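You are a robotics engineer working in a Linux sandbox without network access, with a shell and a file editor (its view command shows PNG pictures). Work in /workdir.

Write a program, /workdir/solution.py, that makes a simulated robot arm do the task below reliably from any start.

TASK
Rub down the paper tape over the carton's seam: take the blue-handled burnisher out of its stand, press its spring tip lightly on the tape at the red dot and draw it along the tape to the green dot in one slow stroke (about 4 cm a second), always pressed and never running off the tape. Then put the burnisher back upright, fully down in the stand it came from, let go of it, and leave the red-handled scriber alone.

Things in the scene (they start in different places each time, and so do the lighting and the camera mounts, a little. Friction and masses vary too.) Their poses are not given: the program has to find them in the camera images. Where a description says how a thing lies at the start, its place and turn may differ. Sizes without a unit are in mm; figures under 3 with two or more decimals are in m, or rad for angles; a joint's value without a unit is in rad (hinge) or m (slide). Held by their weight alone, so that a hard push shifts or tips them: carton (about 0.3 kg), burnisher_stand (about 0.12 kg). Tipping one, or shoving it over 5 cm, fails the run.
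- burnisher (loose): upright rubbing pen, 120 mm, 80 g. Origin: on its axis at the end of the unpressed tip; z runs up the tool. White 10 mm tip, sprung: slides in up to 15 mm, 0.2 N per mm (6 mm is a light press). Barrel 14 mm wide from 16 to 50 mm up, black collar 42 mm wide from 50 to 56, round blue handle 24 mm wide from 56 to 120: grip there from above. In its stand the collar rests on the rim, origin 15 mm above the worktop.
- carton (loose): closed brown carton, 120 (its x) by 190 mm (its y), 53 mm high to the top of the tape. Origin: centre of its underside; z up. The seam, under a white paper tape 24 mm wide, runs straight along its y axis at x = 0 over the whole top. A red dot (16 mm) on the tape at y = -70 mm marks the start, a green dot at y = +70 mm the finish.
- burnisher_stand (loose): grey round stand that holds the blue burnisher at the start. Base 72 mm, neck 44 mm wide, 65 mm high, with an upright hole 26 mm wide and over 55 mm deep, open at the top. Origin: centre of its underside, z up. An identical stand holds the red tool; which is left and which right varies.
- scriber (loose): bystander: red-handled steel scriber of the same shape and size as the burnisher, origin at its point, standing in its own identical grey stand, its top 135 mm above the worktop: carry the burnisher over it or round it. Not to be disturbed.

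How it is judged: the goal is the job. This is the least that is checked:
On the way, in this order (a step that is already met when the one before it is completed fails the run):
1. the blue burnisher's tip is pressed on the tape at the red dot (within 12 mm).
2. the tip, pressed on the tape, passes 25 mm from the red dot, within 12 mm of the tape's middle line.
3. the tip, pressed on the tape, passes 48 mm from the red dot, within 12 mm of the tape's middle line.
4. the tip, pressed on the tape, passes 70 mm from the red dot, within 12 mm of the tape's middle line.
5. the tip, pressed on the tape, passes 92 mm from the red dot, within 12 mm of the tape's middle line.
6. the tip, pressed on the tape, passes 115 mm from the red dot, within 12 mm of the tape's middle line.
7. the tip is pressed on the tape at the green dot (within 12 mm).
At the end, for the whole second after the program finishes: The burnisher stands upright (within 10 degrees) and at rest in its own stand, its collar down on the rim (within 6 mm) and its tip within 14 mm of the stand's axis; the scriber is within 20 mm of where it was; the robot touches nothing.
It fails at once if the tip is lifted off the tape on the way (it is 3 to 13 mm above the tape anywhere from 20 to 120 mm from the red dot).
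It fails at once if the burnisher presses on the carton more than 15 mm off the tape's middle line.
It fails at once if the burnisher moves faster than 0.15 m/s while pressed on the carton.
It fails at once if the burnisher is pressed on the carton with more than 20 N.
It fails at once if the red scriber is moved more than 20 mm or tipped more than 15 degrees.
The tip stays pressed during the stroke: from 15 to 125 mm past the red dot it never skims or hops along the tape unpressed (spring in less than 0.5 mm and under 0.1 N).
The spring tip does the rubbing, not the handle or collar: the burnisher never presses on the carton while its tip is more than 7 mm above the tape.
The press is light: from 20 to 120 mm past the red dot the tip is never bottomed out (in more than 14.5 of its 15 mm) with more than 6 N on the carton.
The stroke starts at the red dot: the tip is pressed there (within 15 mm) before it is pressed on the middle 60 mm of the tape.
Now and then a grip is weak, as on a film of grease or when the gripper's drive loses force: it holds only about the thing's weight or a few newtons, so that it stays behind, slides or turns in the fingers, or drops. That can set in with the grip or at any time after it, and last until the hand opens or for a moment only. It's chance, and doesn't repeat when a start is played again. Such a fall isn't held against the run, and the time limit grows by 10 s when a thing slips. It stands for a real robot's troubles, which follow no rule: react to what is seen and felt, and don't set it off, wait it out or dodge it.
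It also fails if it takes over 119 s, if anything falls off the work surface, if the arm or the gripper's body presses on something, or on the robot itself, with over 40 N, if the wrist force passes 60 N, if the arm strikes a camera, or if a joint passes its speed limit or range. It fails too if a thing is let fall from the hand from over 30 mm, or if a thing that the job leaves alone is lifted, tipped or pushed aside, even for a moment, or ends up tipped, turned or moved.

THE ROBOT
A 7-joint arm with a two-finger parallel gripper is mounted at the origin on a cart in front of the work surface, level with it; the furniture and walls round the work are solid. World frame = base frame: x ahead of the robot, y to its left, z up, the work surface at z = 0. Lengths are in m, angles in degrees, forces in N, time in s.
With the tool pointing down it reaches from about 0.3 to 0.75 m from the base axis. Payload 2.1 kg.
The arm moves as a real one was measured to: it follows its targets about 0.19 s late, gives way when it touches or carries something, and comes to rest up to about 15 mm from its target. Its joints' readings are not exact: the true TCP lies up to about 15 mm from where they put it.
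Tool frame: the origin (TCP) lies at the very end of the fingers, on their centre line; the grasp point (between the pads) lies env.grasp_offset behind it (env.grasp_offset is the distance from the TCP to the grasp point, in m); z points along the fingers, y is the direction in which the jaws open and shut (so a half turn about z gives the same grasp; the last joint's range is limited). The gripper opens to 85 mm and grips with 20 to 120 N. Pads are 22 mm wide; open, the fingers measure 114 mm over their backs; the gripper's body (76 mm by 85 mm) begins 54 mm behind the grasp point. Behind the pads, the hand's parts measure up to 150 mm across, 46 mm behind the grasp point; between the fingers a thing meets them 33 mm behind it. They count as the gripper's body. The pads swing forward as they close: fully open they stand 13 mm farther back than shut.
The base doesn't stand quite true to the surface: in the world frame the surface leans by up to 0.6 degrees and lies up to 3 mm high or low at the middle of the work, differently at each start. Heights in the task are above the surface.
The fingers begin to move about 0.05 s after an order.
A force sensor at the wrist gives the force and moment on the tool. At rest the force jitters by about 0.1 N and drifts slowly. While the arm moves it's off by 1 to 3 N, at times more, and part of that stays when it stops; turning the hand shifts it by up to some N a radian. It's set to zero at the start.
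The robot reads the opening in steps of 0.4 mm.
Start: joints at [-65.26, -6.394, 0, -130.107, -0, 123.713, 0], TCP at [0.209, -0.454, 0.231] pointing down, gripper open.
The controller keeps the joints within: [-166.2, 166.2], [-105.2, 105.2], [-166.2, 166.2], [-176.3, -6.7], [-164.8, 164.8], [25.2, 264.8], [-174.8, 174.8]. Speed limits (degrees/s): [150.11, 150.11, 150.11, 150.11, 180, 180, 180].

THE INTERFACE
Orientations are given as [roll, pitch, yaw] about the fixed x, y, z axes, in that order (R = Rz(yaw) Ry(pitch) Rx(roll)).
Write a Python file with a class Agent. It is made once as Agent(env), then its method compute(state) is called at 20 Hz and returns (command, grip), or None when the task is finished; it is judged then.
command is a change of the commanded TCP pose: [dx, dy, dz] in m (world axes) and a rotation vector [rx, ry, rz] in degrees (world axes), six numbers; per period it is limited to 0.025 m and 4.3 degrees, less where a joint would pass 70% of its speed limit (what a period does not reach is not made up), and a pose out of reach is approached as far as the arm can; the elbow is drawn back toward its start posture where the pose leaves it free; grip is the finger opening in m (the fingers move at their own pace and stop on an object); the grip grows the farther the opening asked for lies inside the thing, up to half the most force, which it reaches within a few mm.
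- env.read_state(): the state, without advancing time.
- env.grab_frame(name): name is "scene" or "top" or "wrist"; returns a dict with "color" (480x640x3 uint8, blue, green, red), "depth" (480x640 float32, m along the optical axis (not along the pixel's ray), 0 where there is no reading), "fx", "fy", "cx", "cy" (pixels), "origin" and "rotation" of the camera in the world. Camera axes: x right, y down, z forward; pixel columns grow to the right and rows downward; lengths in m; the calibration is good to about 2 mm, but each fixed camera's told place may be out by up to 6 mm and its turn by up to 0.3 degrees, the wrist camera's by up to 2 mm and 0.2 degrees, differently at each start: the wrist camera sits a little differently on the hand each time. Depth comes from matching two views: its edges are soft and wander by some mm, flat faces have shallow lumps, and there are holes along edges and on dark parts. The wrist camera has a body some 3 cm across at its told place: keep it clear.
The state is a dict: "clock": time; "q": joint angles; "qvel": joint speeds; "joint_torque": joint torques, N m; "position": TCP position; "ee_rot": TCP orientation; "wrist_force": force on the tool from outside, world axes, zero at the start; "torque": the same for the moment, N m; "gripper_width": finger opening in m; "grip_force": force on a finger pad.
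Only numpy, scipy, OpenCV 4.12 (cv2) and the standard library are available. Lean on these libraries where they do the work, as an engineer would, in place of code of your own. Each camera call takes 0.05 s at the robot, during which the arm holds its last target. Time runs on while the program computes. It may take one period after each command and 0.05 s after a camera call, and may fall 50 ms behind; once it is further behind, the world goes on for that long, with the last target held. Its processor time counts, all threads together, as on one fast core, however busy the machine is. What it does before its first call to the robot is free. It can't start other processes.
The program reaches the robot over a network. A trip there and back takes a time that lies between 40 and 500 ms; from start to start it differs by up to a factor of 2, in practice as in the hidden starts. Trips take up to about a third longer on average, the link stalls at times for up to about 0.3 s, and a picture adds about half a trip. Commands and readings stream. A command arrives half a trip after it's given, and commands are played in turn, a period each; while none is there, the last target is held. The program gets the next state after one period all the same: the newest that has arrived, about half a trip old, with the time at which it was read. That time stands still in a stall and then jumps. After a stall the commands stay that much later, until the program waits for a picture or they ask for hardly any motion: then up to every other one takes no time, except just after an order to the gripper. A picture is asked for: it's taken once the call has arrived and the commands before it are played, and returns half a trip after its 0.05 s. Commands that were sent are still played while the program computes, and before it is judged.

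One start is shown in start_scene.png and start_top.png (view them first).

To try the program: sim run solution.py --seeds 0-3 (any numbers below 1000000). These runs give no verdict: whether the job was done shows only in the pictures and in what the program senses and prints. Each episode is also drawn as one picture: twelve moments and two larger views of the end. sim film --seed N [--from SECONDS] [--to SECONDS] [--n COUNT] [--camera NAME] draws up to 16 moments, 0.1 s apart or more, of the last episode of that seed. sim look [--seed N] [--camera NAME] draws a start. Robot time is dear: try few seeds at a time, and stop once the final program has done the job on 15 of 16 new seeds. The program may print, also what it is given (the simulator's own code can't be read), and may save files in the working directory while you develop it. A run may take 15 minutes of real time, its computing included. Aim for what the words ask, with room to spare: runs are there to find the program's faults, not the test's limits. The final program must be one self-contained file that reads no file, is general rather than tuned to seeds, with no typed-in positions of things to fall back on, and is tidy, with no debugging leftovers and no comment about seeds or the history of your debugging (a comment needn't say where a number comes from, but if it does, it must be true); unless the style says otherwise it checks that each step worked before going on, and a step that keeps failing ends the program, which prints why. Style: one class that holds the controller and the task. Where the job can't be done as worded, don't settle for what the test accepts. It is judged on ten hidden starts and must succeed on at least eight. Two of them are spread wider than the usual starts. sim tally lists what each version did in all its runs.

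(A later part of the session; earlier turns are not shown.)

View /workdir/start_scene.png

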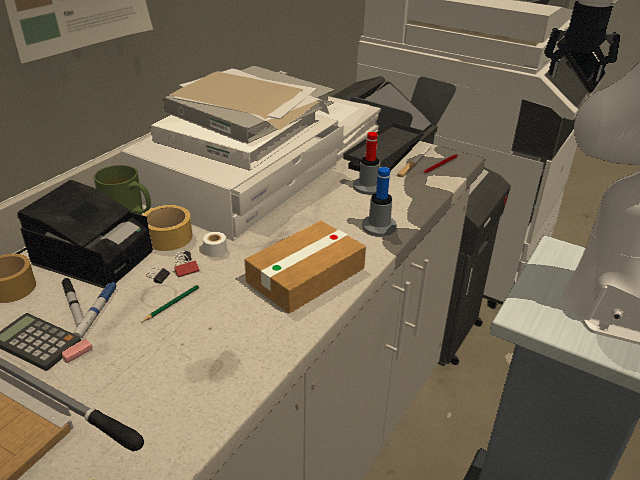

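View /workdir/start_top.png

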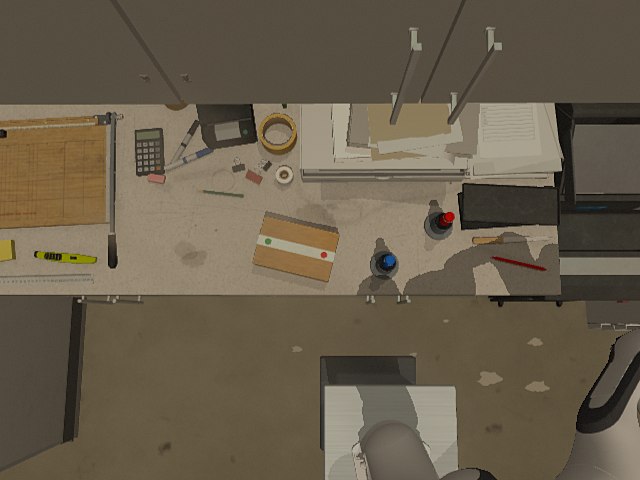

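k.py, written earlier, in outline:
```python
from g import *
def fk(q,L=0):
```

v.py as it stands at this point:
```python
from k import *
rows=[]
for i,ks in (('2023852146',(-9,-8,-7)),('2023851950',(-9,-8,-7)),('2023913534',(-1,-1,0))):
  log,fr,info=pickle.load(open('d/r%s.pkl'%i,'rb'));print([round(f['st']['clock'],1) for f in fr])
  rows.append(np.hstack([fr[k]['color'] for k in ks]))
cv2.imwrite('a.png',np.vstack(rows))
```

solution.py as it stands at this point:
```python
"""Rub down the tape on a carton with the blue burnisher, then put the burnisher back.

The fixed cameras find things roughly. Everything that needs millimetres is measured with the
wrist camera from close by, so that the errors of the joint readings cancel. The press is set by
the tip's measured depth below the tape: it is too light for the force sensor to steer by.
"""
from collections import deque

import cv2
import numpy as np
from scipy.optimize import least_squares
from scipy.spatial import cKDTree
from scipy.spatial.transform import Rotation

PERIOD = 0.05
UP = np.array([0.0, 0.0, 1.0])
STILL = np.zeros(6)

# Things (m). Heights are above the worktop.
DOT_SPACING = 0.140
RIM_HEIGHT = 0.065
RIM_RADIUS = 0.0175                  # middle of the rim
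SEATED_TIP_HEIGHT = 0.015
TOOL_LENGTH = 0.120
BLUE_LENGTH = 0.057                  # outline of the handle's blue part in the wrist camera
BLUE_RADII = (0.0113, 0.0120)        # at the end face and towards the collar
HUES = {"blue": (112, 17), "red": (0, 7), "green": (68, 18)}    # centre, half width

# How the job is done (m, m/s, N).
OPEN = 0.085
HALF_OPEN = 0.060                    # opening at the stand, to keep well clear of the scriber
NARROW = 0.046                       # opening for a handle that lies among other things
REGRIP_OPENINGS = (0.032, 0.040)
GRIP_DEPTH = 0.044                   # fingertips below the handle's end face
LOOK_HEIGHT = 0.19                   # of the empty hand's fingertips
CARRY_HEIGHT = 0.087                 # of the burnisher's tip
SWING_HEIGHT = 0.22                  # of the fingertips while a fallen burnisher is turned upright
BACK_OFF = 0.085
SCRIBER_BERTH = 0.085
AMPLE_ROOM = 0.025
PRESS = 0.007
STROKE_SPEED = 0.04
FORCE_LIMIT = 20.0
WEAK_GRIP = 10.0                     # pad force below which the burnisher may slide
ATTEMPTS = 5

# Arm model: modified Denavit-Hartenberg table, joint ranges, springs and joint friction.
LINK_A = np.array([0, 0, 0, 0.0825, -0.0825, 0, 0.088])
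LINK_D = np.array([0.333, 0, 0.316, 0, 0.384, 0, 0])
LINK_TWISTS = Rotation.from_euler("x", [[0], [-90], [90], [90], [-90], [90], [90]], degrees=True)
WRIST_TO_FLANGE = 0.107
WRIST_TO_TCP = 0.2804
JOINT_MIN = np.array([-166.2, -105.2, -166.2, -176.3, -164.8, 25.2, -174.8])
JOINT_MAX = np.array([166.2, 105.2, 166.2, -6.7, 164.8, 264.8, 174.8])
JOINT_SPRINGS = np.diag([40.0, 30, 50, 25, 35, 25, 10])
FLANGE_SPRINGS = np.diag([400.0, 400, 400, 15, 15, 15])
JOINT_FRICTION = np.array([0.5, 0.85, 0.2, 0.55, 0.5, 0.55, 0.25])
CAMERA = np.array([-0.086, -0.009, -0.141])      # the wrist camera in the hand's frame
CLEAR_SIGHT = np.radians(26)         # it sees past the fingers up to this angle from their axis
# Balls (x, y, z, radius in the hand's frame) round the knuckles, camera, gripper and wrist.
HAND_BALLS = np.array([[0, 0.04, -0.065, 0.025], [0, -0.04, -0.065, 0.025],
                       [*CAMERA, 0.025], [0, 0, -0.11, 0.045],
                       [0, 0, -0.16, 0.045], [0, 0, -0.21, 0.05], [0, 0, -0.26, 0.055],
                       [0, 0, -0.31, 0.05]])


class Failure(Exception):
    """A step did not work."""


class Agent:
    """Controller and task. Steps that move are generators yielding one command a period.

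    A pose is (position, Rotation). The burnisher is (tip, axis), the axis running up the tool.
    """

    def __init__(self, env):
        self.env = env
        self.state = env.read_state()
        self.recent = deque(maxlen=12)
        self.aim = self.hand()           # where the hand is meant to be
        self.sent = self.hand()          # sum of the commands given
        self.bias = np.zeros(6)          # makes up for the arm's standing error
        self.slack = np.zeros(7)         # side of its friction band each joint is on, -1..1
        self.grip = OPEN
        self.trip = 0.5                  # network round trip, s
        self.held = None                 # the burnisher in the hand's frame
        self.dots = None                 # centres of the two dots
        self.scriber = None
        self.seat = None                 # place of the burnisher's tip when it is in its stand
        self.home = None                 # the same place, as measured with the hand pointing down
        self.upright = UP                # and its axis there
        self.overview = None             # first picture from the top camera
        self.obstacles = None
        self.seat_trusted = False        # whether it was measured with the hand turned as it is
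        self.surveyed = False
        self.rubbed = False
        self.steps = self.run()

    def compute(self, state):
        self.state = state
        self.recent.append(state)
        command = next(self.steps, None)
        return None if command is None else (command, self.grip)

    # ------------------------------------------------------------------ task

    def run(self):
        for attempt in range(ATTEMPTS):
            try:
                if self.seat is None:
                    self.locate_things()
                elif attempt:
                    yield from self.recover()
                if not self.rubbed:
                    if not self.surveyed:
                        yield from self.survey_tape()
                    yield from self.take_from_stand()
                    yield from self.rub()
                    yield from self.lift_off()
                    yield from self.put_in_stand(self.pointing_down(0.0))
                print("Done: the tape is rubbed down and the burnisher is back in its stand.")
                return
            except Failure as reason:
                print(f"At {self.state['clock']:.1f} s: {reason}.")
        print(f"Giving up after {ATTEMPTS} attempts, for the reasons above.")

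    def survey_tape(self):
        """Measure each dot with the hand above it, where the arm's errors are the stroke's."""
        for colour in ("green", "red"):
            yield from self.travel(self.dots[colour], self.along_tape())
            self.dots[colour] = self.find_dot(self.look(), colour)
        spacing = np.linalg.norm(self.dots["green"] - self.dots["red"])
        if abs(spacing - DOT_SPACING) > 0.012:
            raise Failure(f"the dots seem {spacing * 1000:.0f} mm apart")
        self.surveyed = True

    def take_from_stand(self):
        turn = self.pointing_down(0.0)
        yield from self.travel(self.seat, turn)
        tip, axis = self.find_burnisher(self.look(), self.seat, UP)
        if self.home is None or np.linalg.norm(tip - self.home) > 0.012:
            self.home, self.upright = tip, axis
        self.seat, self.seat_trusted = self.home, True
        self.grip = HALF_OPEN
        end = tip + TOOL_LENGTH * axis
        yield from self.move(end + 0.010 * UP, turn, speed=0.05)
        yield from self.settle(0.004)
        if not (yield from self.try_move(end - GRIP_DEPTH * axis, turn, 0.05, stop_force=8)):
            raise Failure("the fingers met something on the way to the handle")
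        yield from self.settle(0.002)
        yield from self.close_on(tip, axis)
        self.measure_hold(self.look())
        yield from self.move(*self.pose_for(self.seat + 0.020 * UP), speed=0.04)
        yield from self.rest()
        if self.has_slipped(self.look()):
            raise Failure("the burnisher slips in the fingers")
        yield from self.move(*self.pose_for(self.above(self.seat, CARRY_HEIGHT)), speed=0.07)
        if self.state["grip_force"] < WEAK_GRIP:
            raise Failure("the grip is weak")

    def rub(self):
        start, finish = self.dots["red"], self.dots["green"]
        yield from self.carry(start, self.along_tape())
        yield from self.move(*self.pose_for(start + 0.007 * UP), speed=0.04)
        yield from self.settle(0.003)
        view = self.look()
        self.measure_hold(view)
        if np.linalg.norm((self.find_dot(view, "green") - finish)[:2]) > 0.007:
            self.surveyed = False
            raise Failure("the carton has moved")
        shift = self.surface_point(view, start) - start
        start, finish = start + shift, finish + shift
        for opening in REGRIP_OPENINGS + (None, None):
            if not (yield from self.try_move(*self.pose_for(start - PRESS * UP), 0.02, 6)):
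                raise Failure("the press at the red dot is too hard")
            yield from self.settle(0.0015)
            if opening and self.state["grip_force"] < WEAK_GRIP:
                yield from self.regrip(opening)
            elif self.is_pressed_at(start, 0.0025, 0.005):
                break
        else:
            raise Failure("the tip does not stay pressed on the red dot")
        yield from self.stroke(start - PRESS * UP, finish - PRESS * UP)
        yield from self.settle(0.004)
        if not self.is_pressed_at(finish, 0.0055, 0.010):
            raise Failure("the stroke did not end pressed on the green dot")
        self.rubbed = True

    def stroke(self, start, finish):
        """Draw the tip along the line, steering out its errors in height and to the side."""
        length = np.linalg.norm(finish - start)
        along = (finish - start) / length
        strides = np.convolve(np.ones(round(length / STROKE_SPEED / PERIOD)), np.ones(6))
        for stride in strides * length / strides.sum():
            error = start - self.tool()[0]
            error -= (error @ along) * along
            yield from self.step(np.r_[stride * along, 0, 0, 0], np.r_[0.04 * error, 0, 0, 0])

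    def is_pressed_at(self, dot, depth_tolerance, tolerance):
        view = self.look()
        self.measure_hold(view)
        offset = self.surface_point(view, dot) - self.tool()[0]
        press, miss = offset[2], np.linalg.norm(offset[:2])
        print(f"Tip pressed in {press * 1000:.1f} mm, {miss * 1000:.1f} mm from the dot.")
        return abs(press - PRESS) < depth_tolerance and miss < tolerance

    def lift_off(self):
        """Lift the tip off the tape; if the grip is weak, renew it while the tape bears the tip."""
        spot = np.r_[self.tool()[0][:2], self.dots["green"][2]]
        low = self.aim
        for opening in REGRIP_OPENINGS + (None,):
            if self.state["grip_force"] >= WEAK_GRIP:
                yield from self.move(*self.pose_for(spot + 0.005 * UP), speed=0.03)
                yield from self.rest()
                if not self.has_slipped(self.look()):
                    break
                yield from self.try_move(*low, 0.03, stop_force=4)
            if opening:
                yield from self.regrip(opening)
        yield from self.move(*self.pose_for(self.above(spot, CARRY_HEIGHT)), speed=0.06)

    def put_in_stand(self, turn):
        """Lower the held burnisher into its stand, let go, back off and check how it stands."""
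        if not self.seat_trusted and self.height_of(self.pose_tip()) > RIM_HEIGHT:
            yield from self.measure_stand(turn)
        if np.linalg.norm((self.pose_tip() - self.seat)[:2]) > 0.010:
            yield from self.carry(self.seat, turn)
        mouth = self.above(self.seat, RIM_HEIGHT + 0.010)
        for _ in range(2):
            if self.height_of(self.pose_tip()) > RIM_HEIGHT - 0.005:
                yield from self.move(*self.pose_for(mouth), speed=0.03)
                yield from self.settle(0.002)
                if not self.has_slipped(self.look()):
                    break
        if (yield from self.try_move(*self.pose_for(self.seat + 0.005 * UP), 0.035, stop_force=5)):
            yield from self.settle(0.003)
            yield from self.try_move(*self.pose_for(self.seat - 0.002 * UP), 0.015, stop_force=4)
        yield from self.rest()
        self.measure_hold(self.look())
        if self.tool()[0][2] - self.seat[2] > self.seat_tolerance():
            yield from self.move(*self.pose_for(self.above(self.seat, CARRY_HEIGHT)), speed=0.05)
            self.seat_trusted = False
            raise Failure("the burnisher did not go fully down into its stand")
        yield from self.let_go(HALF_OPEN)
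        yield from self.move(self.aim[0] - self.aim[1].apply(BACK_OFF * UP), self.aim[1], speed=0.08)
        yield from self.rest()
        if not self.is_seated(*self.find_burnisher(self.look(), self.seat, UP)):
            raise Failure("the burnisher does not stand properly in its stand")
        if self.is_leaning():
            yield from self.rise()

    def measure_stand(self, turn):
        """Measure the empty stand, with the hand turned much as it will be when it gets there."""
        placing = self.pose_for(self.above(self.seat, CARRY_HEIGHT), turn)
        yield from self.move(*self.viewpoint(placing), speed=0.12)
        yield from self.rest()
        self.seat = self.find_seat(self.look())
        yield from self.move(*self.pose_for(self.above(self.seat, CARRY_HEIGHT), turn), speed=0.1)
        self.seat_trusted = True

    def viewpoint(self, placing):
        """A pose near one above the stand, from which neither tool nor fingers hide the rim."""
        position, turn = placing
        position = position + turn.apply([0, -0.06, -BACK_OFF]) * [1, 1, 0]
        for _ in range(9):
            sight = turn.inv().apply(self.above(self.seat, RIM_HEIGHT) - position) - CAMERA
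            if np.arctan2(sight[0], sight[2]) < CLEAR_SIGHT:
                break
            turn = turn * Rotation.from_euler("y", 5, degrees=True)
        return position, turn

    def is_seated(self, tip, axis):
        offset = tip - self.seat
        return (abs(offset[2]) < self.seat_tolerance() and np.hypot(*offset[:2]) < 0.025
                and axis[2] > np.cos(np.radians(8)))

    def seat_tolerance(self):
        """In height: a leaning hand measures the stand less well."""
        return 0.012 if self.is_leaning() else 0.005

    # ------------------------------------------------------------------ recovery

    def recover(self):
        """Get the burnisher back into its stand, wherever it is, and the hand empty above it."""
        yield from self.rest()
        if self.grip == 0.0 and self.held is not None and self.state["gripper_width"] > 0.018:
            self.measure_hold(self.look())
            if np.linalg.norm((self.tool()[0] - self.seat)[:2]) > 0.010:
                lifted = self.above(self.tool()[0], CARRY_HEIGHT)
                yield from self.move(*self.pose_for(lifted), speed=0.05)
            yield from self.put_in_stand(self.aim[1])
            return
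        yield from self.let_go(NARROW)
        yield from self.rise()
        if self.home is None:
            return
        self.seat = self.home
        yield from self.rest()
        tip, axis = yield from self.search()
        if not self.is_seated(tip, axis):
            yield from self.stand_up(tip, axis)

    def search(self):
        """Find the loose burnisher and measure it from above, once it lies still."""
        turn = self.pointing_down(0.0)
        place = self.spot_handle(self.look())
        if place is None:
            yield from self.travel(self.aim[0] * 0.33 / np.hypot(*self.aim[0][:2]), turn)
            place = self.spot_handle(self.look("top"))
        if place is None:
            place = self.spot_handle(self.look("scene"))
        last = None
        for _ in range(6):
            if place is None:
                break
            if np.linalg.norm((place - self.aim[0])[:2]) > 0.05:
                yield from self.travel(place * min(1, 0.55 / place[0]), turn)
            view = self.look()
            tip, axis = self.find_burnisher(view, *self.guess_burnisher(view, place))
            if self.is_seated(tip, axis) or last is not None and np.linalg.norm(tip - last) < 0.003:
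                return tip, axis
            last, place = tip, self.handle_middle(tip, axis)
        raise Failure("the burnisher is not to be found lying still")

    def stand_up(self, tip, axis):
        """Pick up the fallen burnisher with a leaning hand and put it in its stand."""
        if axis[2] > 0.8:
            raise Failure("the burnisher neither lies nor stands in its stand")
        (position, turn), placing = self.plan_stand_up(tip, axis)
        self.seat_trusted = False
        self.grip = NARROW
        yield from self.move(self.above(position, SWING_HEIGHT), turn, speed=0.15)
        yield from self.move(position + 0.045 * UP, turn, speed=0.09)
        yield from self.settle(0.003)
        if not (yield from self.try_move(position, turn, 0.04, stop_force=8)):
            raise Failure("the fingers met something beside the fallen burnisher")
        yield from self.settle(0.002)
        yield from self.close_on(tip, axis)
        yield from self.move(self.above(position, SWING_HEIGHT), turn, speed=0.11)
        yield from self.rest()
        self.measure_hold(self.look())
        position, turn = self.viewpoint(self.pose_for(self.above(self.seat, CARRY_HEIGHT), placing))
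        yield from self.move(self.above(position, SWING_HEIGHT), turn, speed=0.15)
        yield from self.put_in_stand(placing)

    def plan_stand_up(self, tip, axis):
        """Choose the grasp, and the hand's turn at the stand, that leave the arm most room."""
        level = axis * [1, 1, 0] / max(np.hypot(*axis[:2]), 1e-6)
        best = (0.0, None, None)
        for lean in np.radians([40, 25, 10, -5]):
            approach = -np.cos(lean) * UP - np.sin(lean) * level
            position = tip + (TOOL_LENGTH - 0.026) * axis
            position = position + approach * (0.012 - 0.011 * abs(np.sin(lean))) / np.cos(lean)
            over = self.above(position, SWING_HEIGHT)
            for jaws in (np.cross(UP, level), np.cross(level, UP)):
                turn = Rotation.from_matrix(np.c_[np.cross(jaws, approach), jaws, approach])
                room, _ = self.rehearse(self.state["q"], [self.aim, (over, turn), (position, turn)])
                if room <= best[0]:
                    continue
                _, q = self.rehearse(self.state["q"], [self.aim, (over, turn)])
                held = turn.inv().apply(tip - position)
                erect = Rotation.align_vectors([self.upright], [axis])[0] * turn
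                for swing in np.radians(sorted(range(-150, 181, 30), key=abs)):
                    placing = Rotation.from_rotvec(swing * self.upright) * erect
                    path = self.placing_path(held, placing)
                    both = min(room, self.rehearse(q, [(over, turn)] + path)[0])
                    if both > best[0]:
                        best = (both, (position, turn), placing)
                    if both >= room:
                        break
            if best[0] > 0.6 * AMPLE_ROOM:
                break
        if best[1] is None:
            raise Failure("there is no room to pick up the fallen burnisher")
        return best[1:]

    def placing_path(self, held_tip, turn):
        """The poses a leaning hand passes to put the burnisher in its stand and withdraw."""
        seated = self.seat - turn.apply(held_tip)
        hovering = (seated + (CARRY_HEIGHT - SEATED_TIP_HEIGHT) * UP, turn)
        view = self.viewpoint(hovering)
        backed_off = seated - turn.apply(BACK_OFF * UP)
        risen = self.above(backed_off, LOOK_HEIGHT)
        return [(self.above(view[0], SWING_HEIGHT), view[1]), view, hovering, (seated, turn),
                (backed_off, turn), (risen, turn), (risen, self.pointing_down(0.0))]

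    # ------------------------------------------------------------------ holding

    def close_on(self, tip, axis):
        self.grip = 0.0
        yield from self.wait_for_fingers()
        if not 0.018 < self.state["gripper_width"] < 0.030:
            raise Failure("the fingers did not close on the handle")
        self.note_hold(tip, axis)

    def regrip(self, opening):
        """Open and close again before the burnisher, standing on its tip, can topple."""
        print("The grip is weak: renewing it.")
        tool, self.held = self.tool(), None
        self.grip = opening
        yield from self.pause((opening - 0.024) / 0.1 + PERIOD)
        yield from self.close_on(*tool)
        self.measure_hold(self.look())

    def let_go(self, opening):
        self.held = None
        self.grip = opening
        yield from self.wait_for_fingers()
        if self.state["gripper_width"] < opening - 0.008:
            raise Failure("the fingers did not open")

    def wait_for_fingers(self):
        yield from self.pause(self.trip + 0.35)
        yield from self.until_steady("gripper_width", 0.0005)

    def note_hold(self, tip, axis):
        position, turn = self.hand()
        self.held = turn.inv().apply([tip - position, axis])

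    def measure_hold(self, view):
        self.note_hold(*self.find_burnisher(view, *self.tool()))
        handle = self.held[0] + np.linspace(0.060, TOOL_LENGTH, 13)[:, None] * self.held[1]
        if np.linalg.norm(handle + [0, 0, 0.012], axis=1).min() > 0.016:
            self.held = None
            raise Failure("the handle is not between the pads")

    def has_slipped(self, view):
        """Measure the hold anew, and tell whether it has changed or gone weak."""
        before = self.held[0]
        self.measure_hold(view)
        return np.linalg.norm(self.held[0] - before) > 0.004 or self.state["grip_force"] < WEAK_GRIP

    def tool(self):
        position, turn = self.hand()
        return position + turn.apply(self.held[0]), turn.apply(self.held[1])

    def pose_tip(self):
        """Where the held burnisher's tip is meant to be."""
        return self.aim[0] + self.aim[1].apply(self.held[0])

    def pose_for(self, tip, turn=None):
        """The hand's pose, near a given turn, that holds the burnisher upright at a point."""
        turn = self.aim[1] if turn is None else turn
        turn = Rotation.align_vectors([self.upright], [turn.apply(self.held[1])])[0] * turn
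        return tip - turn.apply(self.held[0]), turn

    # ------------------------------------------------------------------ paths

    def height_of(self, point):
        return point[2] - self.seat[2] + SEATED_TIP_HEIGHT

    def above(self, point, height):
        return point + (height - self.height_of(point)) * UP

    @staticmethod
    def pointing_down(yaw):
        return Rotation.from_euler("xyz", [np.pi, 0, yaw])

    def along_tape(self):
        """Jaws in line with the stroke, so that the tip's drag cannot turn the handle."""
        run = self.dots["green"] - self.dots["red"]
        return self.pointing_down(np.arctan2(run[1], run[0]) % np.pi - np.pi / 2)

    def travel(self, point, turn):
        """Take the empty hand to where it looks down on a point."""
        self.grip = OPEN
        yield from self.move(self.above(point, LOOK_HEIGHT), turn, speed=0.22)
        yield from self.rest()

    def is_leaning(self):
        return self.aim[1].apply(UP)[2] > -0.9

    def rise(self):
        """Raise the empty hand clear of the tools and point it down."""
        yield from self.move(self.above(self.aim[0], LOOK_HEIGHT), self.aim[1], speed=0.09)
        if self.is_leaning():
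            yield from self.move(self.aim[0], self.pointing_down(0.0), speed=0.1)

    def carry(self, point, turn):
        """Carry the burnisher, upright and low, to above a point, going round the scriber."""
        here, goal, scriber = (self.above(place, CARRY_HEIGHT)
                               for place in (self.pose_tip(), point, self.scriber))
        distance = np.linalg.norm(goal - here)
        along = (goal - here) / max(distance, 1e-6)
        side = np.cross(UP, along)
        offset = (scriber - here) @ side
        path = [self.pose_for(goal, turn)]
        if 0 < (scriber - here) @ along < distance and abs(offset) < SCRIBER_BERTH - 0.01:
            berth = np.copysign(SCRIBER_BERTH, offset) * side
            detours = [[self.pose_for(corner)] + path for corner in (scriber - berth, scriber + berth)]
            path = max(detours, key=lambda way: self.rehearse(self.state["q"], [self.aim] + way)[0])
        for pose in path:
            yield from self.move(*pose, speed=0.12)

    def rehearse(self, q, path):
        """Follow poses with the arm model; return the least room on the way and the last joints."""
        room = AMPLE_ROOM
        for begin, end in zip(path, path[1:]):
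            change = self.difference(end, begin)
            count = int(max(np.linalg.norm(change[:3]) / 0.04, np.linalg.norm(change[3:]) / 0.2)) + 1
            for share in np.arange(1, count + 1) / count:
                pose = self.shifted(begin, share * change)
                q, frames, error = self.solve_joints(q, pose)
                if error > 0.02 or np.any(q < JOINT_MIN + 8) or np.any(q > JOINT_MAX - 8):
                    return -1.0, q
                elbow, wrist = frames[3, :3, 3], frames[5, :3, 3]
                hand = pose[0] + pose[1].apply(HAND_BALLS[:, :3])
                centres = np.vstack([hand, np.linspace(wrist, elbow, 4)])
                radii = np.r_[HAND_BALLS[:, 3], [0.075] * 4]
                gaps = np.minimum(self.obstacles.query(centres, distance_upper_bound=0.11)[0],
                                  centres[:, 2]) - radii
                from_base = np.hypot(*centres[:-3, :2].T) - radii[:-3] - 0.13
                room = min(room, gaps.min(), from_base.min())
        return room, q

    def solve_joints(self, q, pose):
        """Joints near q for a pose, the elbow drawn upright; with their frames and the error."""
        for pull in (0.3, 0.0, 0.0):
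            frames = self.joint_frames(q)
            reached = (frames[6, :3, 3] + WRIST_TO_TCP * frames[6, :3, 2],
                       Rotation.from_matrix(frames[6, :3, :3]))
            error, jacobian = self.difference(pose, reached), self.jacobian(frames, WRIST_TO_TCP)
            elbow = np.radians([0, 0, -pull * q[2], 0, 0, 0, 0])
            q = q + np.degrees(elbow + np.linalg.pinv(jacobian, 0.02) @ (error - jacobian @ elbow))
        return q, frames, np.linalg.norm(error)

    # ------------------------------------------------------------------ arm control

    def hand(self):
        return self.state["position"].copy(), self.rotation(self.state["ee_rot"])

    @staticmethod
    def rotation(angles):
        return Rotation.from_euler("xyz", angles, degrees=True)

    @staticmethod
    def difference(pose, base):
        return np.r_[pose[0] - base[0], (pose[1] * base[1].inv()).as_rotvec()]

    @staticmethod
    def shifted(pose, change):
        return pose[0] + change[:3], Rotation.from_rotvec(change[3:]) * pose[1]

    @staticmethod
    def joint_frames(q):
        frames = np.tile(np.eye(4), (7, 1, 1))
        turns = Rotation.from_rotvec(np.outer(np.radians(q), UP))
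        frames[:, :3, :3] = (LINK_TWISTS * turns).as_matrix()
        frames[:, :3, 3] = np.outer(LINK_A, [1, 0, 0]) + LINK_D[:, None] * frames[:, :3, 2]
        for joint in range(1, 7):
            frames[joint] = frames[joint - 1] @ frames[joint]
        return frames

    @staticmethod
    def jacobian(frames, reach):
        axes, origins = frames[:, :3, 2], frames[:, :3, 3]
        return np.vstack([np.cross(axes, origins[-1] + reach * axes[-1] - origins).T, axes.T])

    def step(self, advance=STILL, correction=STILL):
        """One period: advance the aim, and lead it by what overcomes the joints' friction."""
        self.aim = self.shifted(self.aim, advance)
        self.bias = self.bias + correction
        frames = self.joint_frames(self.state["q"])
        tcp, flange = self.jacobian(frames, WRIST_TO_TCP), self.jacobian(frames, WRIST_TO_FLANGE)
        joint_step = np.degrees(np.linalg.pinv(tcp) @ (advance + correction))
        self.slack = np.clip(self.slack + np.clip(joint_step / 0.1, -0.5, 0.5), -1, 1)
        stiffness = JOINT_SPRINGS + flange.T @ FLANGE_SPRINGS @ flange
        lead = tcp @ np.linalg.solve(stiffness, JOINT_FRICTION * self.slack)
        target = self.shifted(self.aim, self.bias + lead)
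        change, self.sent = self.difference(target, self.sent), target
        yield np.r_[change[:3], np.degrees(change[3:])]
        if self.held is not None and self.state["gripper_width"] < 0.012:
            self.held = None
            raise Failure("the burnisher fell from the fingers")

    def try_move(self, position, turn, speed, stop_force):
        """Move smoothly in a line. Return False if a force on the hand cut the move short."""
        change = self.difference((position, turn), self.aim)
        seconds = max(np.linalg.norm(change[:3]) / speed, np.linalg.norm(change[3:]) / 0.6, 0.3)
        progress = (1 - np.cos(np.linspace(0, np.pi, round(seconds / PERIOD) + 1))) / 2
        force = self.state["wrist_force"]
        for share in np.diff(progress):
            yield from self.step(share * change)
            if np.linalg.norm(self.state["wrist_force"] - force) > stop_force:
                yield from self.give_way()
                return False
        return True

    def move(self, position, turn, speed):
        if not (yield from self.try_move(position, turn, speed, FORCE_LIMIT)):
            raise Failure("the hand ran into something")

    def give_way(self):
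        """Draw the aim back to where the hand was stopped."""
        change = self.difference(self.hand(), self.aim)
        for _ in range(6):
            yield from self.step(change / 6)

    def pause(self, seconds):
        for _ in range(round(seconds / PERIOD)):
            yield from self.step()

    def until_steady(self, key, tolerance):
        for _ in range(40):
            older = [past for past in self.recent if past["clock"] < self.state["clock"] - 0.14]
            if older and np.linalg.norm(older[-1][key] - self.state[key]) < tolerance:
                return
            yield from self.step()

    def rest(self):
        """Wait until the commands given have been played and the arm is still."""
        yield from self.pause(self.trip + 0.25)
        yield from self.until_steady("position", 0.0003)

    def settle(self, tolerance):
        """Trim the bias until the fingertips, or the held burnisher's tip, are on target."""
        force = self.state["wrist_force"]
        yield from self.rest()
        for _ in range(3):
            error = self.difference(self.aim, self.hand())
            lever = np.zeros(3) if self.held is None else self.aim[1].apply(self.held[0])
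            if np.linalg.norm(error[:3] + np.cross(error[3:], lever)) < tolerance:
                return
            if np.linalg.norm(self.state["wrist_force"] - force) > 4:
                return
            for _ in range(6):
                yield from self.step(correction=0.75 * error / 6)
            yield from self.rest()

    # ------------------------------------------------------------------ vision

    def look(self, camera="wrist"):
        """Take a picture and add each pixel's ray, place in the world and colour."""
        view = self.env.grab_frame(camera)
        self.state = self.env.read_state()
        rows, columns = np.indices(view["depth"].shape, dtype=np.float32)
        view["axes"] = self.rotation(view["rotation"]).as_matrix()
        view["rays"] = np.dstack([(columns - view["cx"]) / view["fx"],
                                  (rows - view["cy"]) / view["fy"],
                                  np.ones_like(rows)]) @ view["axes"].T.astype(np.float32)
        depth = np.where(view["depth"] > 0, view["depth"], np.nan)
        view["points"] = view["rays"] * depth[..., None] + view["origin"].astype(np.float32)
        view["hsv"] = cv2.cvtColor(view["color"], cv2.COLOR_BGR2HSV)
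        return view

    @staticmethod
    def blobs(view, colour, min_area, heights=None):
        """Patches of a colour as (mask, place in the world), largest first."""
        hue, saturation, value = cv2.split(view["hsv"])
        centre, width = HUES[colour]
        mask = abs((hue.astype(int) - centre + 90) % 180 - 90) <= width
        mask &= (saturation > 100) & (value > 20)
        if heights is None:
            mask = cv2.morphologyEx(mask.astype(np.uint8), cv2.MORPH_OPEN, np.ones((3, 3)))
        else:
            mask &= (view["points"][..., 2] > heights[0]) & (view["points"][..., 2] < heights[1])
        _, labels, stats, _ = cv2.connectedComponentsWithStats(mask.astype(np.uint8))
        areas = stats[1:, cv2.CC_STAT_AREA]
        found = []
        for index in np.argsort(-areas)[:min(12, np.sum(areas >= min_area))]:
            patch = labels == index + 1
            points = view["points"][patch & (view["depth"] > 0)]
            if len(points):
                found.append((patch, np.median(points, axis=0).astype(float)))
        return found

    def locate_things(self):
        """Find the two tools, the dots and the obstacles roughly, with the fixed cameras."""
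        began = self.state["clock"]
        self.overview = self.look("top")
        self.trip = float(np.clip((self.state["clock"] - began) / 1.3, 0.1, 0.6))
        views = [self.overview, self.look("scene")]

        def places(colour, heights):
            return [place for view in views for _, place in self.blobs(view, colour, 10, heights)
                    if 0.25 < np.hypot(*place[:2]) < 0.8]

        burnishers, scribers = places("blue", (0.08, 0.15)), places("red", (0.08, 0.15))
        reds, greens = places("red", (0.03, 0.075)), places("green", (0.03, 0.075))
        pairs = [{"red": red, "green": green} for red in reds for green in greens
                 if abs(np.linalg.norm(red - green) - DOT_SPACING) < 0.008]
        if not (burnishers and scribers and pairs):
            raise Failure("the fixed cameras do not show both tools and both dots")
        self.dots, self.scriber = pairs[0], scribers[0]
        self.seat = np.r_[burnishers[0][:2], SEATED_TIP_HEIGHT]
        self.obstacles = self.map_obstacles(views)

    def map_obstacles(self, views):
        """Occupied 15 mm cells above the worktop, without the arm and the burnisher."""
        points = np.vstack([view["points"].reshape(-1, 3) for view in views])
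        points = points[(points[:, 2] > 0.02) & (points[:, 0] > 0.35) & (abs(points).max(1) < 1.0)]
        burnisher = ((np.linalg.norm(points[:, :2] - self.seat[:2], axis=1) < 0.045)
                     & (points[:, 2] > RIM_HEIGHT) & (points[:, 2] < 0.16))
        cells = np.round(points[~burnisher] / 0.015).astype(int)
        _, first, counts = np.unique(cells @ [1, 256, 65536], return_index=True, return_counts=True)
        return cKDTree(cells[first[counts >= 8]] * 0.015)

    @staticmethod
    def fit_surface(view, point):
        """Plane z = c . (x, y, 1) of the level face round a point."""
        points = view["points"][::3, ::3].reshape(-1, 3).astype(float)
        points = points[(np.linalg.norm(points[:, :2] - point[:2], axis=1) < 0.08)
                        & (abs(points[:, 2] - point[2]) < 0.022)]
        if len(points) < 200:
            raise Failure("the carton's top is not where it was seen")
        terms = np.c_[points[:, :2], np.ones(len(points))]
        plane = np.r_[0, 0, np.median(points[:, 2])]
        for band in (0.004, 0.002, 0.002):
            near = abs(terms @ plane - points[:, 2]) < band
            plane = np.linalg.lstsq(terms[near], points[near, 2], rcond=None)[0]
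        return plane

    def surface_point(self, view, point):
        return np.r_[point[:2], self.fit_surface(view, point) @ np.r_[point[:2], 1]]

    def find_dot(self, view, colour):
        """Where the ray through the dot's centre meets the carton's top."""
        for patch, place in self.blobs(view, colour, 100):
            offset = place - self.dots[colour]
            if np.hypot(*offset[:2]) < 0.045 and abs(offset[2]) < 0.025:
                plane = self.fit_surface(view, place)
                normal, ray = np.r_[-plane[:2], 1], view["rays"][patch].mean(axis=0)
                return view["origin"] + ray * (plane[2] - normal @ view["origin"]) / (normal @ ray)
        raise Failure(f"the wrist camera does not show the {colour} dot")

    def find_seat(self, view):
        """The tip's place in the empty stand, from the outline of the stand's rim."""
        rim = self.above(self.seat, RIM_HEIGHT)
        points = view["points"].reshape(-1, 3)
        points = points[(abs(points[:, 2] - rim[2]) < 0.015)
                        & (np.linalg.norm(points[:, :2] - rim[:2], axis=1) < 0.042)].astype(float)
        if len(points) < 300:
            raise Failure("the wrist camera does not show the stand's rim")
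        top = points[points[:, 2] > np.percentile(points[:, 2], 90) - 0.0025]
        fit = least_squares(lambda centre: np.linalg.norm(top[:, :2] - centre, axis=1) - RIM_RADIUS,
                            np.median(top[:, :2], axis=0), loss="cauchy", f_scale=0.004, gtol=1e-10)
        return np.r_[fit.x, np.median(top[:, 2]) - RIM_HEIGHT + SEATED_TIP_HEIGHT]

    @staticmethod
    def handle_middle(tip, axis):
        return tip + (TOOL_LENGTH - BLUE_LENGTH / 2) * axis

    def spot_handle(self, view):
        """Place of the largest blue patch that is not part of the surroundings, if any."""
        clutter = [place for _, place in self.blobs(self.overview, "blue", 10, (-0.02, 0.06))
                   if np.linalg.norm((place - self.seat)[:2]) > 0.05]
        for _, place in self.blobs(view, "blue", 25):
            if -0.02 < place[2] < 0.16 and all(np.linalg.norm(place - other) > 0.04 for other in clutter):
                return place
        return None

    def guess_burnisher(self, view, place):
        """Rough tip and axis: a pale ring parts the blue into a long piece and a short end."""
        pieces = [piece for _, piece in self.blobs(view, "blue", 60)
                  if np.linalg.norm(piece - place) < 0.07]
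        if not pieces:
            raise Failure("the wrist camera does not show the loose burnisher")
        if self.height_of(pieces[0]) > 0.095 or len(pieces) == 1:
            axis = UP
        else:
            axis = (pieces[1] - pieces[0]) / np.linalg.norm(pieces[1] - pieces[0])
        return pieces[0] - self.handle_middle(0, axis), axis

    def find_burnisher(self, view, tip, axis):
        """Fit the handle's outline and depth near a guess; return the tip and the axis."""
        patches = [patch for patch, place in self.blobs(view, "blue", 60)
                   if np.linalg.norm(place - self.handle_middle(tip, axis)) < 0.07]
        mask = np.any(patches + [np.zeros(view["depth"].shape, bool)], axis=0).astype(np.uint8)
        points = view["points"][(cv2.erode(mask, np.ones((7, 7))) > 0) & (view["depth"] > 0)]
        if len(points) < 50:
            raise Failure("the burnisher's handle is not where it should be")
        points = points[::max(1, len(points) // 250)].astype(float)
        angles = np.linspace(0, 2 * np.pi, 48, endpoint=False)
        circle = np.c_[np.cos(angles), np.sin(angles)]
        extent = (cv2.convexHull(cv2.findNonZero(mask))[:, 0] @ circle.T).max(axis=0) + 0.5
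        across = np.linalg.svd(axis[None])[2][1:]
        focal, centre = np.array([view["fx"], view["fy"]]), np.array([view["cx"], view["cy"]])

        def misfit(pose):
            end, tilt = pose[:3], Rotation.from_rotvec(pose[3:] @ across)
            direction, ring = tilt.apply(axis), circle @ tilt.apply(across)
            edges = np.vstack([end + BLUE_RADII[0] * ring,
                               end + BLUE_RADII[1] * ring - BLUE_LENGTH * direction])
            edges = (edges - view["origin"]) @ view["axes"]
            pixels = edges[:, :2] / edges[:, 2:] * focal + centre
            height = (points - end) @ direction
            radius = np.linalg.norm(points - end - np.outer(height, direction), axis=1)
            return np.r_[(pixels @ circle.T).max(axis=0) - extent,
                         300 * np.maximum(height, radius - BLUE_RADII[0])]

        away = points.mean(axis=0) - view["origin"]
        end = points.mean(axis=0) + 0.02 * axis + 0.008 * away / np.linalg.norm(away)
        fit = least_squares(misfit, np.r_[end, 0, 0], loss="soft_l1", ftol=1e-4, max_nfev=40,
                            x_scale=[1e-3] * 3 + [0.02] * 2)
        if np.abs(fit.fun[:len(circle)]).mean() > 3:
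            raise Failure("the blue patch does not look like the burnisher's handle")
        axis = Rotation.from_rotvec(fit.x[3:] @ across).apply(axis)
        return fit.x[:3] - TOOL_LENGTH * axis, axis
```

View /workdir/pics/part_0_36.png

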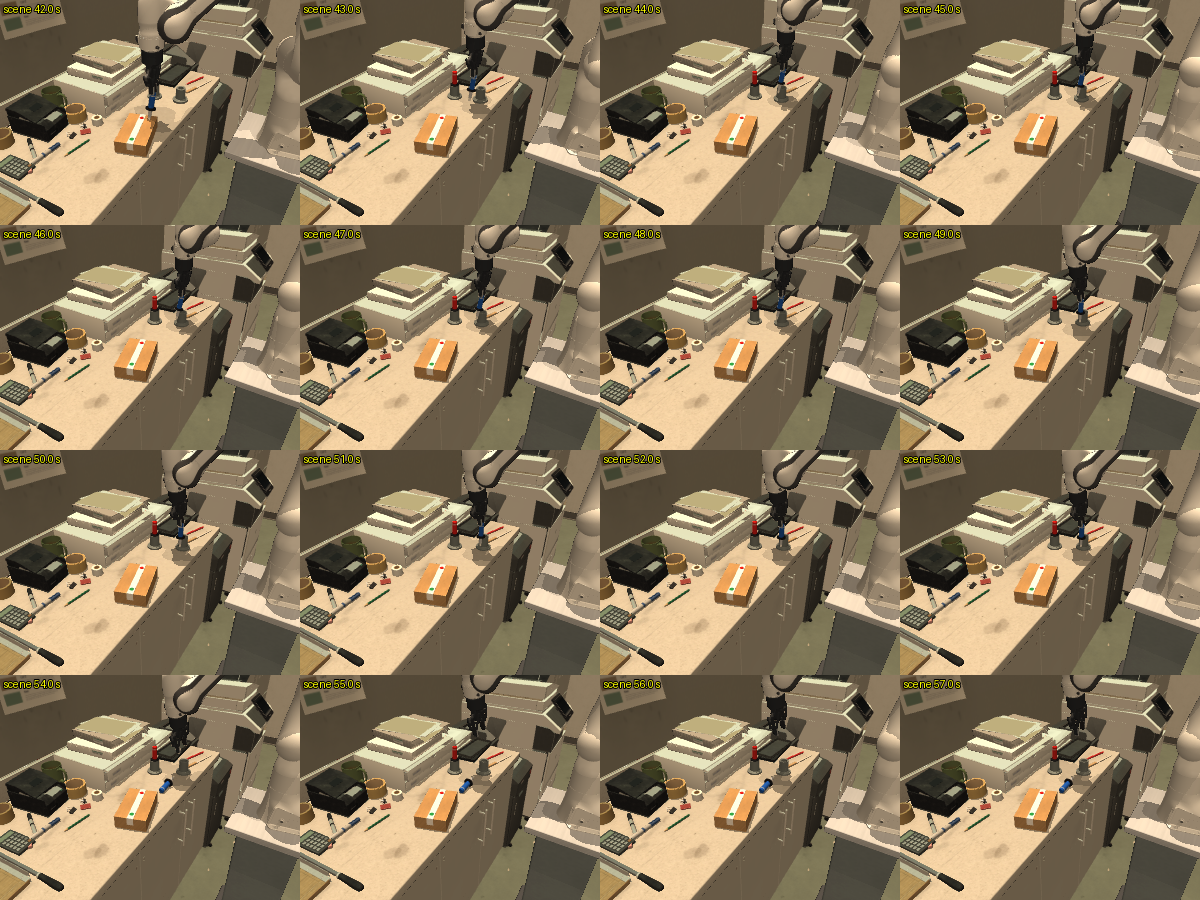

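```bash
cd /workdir; cat > off.py <<'E'
from k import *
import importlib,solution,sys
from scipy.optimize import least_squares
class Env:
    def read_state(s): return s.f['st']
    def grab_frame(s,n): return dict(s.f)
def mk(fr,info):
    e=Env();e.f=fr[0];a=solution.Agent(e);a.dots=info['dots'];a.seat=info['seat'];return e,a
if __name__=='__main__':
 for fn in sorted(glob.glob('d/r*')):
  log,fr,info=pickle.load(open(fn,'rb'));e,a=mk(fr,info);print(fn,info['dots'])
  for f in fr:
    if f['n']!='wrist':continue
    e.f=f;v=a.look();o=[]
    for c in('red','green'):
        try:o.append(np.round((a.find_dot(v,c)-a.dots[c])*1e3,1))
        except Exception: o.append(None)
    print(round(f['st']['clock'],1),np.round(f['st']['position'],3),np.round(f['st']['ee_rot']),*o)
E
python3 off.py
```

```text
d/r2154663650.pkl {'red': array([0.4572, 0.1896, 0.0541]), 'green': array([0.4861, 0.328 , 0.0543])}
20.0 [ 0.446 -0.074  0.095] [-180.   -0.    0.] None None
22.2 [ 0.449 -0.072  0.115] [180.  -1.   0.] None None
28.7 [0.456 0.14  0.197] [-180.   -1.   -9.] [-0.7 -0.9 -0.7] [-2.8 -0.9 -2.2]
29.2 [0.456 0.14  0.197] [-180.   -1.   -9.] [-0.7 -0.8 -0.8] [-2.8 -0.8 -2.2]
29.9 [0.456 0.14  0.197] [-180.   -1.   -9.] [-0.7 -0.8 -0.8] [-2.8 -0.8 -2.2]
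43.5 [0.476 0.111 0.222] [-180.  -10.  -97.] [ 2.6 -0.  -1.3] None
47.9 [ 0.45  -0.169  0.165] [-176.   49. -124.] [-9.3  0.7 -8.3] None
57.2 [ 0.446 -0.063  0.156] [-118.   87.  -64.] [-13.7   3.5  -8.2] None
66.6 [ 0.447 -0.066  0.102] [-89.  87. -36.] [-13.7   6.2  -9.4] None
70.6 [ 0.396 -0.135  0.101] [-94.  87. -41.] None None
78.4 [ 0.442 -0.071  0.19 ] [-179.   -0.   -0.] None None
84.7 [ 0.448 -0.077  0.095] [-180.   -0.    0.] None None
87.0 [ 0.447 -0.073  0.114] [179.  -1.   0.] None None
92.3 [0.456 0.19  0.134] [179.  -1. -12.] [-2.9  1.8  0.2] [-3.5  1.  -0.8]
95.4 [0.457 0.19  0.123] [179.  -1. -12.] [-4.2  2.4  0.2] [-3.8  1.4 -0.7]
100.6 [0.486 0.328 0.122] [179.  -1. -12.] [0.5 1.  1. ] [-4.4  1.9  0.5]
102.6 [0.489 0.329 0.131] [179.  -1. -12.] [0.7 0.8 1. ] [-2.4  1.2  0.6]
110.8 [ 0.447 -0.076  0.154] [179.  -1.  -0.] None None
114.9 [ 0.445 -0.075  0.094] [179.  -1.   0.] None None
118.5 [ 0.447 -0.073  0.18 ] [179.  -1.   0.] None None
d/r2154677920.pkl {'red': array([0.4544, 0.147 , 0.0588]), 'green': array([0.4756, 0.2869, 0.0595])}
18.2 [ 0.506 -0.071  0.1  ] [180.   0.  -0.] None None
19.8 [ 0.51  -0.069  0.12 ] [179.  -0.   0.] None None
25.7 [0.461 0.109 0.2  ] [179.  -0.  -6.] [-1.1 -0.1 -0.9] [-2.2 -1.4 -2.7]
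26.1 [0.461 0.109 0.2  ] [179.  -0.  -6.] [-1.2 -0.2 -0.8] [-2.2 -1.4 -2.7]
26.5 [0.461 0.109 0.2  ] [179.  -0.  -6.] [-1.2 -0.2 -0.8] [-2.2 -1.4 -2.7]
39.9 [0.428 0.085 0.227] [-180.  -10.  -67.] [-0.2  2.1 -0.3] None
44.1 [ 0.561 -0.147  0.174] [-174.   51.  -91.] [-10.8  -4.4 -11.3] None
52.0 [ 0.498 -0.064  0.161] [-113.   88.  -29.] [-14.   -1.  -13.4] None
56.1 [ 0.496 -0.064  0.1  ] [-94.  88. -10.] [-14.1   2.  -13.9] None
59.2 [ 0.488 -0.148  0.101] [-94.  88. -10.] None None
66.2 [ 0.497 -0.074  0.194] [-179.   -0.   -0.] [-4.7 -5.4 -5.7] None
71.5 [ 0.5   -0.076  0.1  ] [-180.   -0.    0.] None None
73.8 [ 0.505 -0.07   0.12 ] [179.  -0.   0.] None None
79.4 [0.452 0.148 0.141] [179.  -0.  -9.] [-3.2  2.5 -0.2] [-3.1  0.9 -1.6]
83.0 [0.452 0.148 0.129] [179.  -0.  -9.] [-5.3  3.4 -0.3] [-3.4  1.3 -1.5]
88.0 [0.473 0.288 0.129] [179.  -1.  -8.] [0.1 3.  0.7] [-5.   3.1 -0.1]
89.6 [0.474 0.288 0.138] [179.  -1.  -8.] [0.3 3.  0.7] [-3.   2.5  0. ]
96.2 [ 0.504 -0.071  0.158] [179.  -0.  -0.] None None
99.9 [ 0.503 -0.071  0.099] [179.  -0.   0.] None None
103.0 [ 0.506 -0.066  0.186] [179.  -1.   0.] None None
d/r2211183154.pkl {'red': array([0.5338, 0.076 , 0.0549]), 'green': array([0.4862, 0.2091, 0.0552])}
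10.9 [ 0.471 -0.029  0.188] [-179.    0.   -0.] [-2.3  0.  -1.6] None
17.3 [ 0.48  -0.036  0.094] [180.  -0.  -0.] [-3.9  3.  -1.1] None
19.3 [ 0.482 -0.036  0.114] [179.  -1.   0.] [-3.5  2.5 -1.2] None
23.2 [0.533 0.076 0.135] [179.   0.  20.] [-3.8  0.7  0. ] [-4.3 -0.4 -2.6]
26.2 [0.533 0.076 0.124] [179.  -0.  20.] [-5.5  1.   0. ] [-4.6 -0.  -2.5]
31.5 [0.486 0.207 0.124] [179.  -0.  20.] [1.3 3.4 2.1] [-5.6  1.5  0.3]
33.4 [0.488 0.203 0.134] [179.  -0.  20.] [1.5 3.2 2. ] [-3.   1.7  0.3]
39.4 [0.484 0.027 0.195] [179.  -1.   6.] [-0.8  0.5 -0.4] [-3.6 -1.1 -3.1]
47.4 [0.553 0.344 0.19 ] [179.  -1.  -0.] None [ 2.5 -1.1  0.5]
49.6 [0.552 0.322 0.191] [179.  -0.  -0.] None [ 2.1 -1.2  0.3]
52.6 [0.552 0.322 0.191] [179.  -0.  -0.] None [ 2.  -1.2  0.3]
54.8 [0.549 0.336 0.192] [179.  -1.   0.] None [ 2.3 -1.1  0.5]
57.8 [0.55  0.335 0.192] [179.  -1.   0.] None [ 2.3 -1.1  0.5]
59.7 [0.55  0.346 0.192] [179.  -1.   0.] None [ 2.5 -1.1  0.7]
61.5 [0.552 0.326 0.191] [179.  -0.  -0.] None [ 2.1 -1.2  0.4]
64.4 [0.551 0.326 0.191] [179.  -0.  -0.] None [ 2.1 -1.2  0.4]
66.3 [0.55  0.339 0.192] [179.  -1.   0.] None [ 2.4 -1.1  0.5]
68.2 [0.552 0.323 0.191] [179.  -0.  -0.] None [ 2.1 -1.3  0.4]
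```

```bash
cd /workdir; python3 - <<'E'
s=open('/workdir/solution.py').read()
def rep(a,b,n=1):
    global s
    assert s.count(a)==n,(a,s.count(a))
    s=s.replace(a,b)
rep("CARRY_HEIGHT = 0.087                 # of the burnisher's tip\n","""CARRY_HEIGHT = 0.112                 # of the tip: clear of the stand even if the handle slides
HOVER_HEIGHT = 0.087                 # of the tip, just clear of the stand
""")
rep("RIM_RADIUS = 0.0175                  # middle of the rim\n","NECK_RADII = (0.013, 0.022)          # of the stand, inside and outside\n")
rep("""        placing = self.pose_for(self.above(self.seat, CARRY_HEIGHT), turn)""","""        placing = self.pose_for(self.above(self.seat, HOVER_HEIGHT), turn)""")
rep("self.pose_for(self.above(self.seat, CARRY_HEIGHT), turn), speed=0.1)","self.pose_for(self.above(self.seat, HOVER_HEIGHT), turn), speed=0.1)")
rep("""CARRY_HEIGHT)), speed=0.05)
            self.seat_trusted = False""","""HOVER_HEIGHT)), speed=0.05)
            self.seat_trusted = False""")
rep("self.above(self.seat, CARRY_HEIGHT), placing","self.above(self.seat, HOVER_HEIGHT), placing")
rep("(CARRY_HEIGHT - SEATED_TIP_HEIGHT)","(HOVER_HEIGHT - SEATED_TIP_HEIGHT)")
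rep("self.above(self.seat, CARRY_HEIGHT)), speed=0.07)","self.above(self.seat, CARRY_HEIGHT)), speed=0.08)")
rep("self.pose_for(start + 0.007 * UP), speed=0.04)","self.pose_for(start + 0.008 * UP), speed=0.045)")
rep("""                yield from self.move(*self.pose_for(mouth), speed=0.03)
                yield from self.settle(0.002)
                if not self.has_slipped(self.look()):
                    break
""","""                yield from self.move(*self.pose_for(mouth), speed=0.035)
                yield from self.settle(0.002)
                if not self.has_slipped(self.look()):
                    break
        if np.linalg.norm((self.tool()[0] - self.seat)[:2]) > 0.012:
            raise Failure("the tip is not over the stand's hole")
""")
rep("""            yield from self.move(*pose, speed=0.12)
""","""            yield from self.move(*pose, speed=0.13)
        if self.grip_faltered:
            yield from self.rest()
            self.measure_hold(self.look())
""")
rep("Carry the burnisher, upright and low, to above","Carry the burnisher upright to above")
rep("""        if self.held is not None and self.state["gripper_width"] < 0.012:""","""        self.grip_faltered |= self.state["grip_force"] < WEAK_GRIP
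        if self.held is not None and self.state["gripper_width"] < 0.012:""")
rep("""        self.note_hold(*self.find_burnisher(view, *self.tool()))
""","""        self.note_hold(*self.find_burnisher(view, *self.tool()))
        self.grip_faltered = False
""")
rep("""        self.dots = None   ""","""        self.grip_faltered = False       # since that was last measured
        self.dots = None   """)
rep("""        self.surveyed = False
        self.rubbed""","""        self.tape_view = None            # wrist picture from above the red dot
        self.has_fallen = False
        self.rubbed""")
rep("if not self.surveyed:","if self.tape_view is None:")
rep("""            self.dots[colour] = self.find_dot(self.look(), colour)
""","""            view = self.look()
            self.dots[colour] = self.find_dot(view, colour)
""")
rep("        self.surveyed = True\n","        self.tape_view = view\n")
rep("""        if np.linalg.norm((self.find_dot(view, "green") - finish)[:2]) > 0.007:
            self.surveyed = False
            raise Failure("the carton has moved")
""","""        if self.has_fallen:
            self.check_carton(view)
""")
rep("""    def stroke(self""","""    def check_carton(self, view):
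        \"\"\"A falling burnisher may have pushed the carton.\"\"\"
        moved = self.find_dot(view, "green") - self.find_dot(self.tape_view, "green")
        if np.hypot(*moved[:2]) > 0.006:
            self.tape_view = None
            raise Failure("the carton has moved")

    def stroke(self""")
rep("""        self.seat_trusted = False
        self.grip = NARROW""","""        self.has_fallen, self.seat_trusted = True, False
        self.grip = NARROW""")
rep("""        for _, place in self.blobs(view, "blue", 25):
            if -0.02 < place[2] < 0.16 and all(np.linalg.norm(place - other) > 0.04 for other in clutter):
                return place
""","""        for patch, place in self.blobs(view, "blue", 25):
            area = np.sum((view["depth"][patch] / view["fx"]) ** 2)
            is_new = all(np.linalg.norm(place - other) > 0.04 for other in clutter)
            if is_new and area > 0.015 ** 2 and -0.02 < place[2] < 0.16:
                return place
""")
a=s.index("    def find_seat"); b=s.index("    @staticmethod\n    def handle_middle")
s=s[:a]+'''    def find_seat(self, view):
        """The tip's place in the empty stand, from a tube fitted to the stand's neck."""
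        rim = self.above(self.seat, RIM_HEIGHT)
        cloud = view["points"][::2, ::2].reshape(-1, 3).astype(float)
        middle, half_wall = np.mean(NECK_RADII), np.ptp(NECK_RADII) / 2

        def misfit(centre, points):
            radius = np.linalg.norm(points[:, :2] - centre[:2], axis=1)
            return 1000 * np.maximum(abs(radius - middle) - half_wall, points[:, 2] - centre[2])

        for reach in (0.04, 0.03):
            offsets = cloud - rim
            points = cloud[(offsets[:, 2] > -0.035) & (offsets[:, 2] < 0.012)
                           & (np.hypot(offsets[:, 0], offsets[:, 1]) < reach)]
            if len(points) < 100:
                raise Failure("the wrist camera does not show the stand")
            guess = np.r_[rim[:2], np.percentile(points[:, 2], 90)]
            rim = least_squares(misfit, guess, args=(points,), loss="cauchy", f_scale=2,
                                x_scale=1e-3, ftol=1e-4).x
        return rim - (RIM_HEIGHT - SEATED_TIP_HEIGHT) * UP

'''+s[b:]
open('/workdir/solution.py','w').write(s)
E
cat > v.py <<'E'
from off import *
import time
for fn in sorted(glob.glob('d/r*'))+sorted(glob.glob('d/probe*')):
  o=pickle.load(open(fn,'rb'));fr=o[1]
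  info=o[2] if len(o)>2 else dict(dots=None,seat=np.array([.520,-.1618,.0225] if '430' in fn else [.4836,.104,.021]))
  e,a=mk(fr,info);print(fn,info['seat'])
  for f in fr:
    if f['n']!='wrist' or f['st']['grip_force']<5:continue
    e.f=f;v=a.look()
    try:print(round(f['st']['clock'],1),np.round(f['st']['position'],3),np.round(f['st']['ee_rot']),np.round((a.find_seat(v)-info['seat'])*1e3,1))
    except solution.Failure: pass
E
python3 v.py
```

```text
d/r2154663650.pkl [ 0.446  -0.0762  0.0186]
20.0 [ 0.446 -0.074  0.095] [-180.   -0.    0.] [ 0.5  2.5 34.7]
22.2 [ 0.449 -0.072  0.115] [180.  -1.   0.] [0.1 2.  0.3]
47.9 [ 0.45  -0.169  0.165] [-176.   49. -124.] [-3.8  1.6 -2.9]
66.6 [ 0.447 -0.066  0.102] [-89.  87. -36.] [-1.8  4.9 22.3]
84.7 [ 0.448 -0.077  0.095] [-180.   -0.    0.] [ 3.   0.6 23. ]
87.0 [ 0.447 -0.073  0.114] [179.  -1.   0.] [2.3 0.9 0.4]
110.8 [ 0.447 -0.076  0.154] [179.  -1.  -0.] [ 2.4  0.  -0.1]
114.9 [ 0.445 -0.075  0.094] [179.  -1.   0.] [ 2.   1.8 17.6]
d/r2154677920.pkl [ 0.5052 -0.0717  0.0232]
18.2 [ 0.506 -0.071  0.1  ] [180.   0.  -0.] [-0.7  1.9  6.3]
19.8 [ 0.51  -0.069  0.12 ] [179.  -0.   0.] [-0.5  1.7 -0. ]
44.1 [ 0.561 -0.147  0.174] [-174.   51.  -91.] [-6.8 -2.  -5.2]
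56.1 [ 0.496 -0.064  0.1  ] [-94.  88. -10.] [-9.3  1.4 21.9]
71.5 [ 0.5   -0.076  0.1  ] [-180.   -0.    0.] [-1.8 -0.6 17. ]
73.8 [ 0.505 -0.07   0.12 ] [179.  -0.   0.] [-0.8  1.3 -0. ]
79.4 [0.452 0.148 0.141] [179.  -0.  -9.] [ 2.9  4.6 -1.3]
83.0 [0.452 0.148 0.129] [179.  -0.  -9.] [  0.9  38.9 -15. ]
96.2 [ 0.504 -0.071  0.158] [179.  -0.  -0.] [-0.2  0.2 -0.1]
99.9 [ 0.503 -0.071  0.099] [179.  -0.   0.] [-0.6  1.8  6.1]
d/r2211183154.pkl [ 0.4811 -0.0353  0.0179]
17.3 [ 0.48  -0.036  0.094] [180.  -0.  -0.] [-0.5  1.6  6.5]
19.3 [ 0.482 -0.036  0.114] [179.  -1.   0.] [-0.3  2.3  0.1]
23.2 [0.533 0.076 0.135] [179.   0.  20.] [2.  0.9 1.1]
26.2 [0.533 0.076 0.124] [179.  -0.  20.] [1.9 1.5 1.1]
d/probe_1799217164430.pkl [ 0.52   -0.1618  0.0225]
17.3 [ 0.517 -0.161  0.103] [-179.    1.   -1.] [ 0.1  1.8 22. ]
23.1 [ 0.518 -0.161  0.172] [-180.   -0.   -1.] [ 0.6 -0.3 -0.1]
47.8 [ 0.516 -0.161  0.23 ] [180.   1.  -0.] [ 1.3 -2.4 -0.2]
49.5 [ 0.517 -0.161  0.167] [180.   1.  -0.] [ 0.7 -0.1 -0.1]
53.8 [ 0.517 -0.161  0.103] [180.   1.  -0.] [0.4 2.  6.5]
d/probe_1799217171541.pkl [0.4836 0.104  0.021 ]
17.4 [0.481 0.105 0.101] [-180.    1.   -0.] [-1.8  1.2  6.4]
23.3 [0.479 0.105 0.17 ] [-180.    0.   -0.] [ 3.4  0.4 -0. ]
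29.6 [0.545 0.225 0.231] [-180.    1.    0.] [ 7.2 -1.3  0.7]
32.3 [0.545 0.225 0.16 ] [-180.    1.    0.] [5.7 0.1 0.7]
44.5 [0.481 0.104 0.229] [179.   1.  -1.] [ 4.7 -0.8  0.1]
49.1 [0.479 0.105 0.166] [179.   1.  -0.] [3.4 0.6 0.1]
55.6 [0.48  0.105 0.101] [179.   1.  -0.] [-1.2  0.1  6.4]
```

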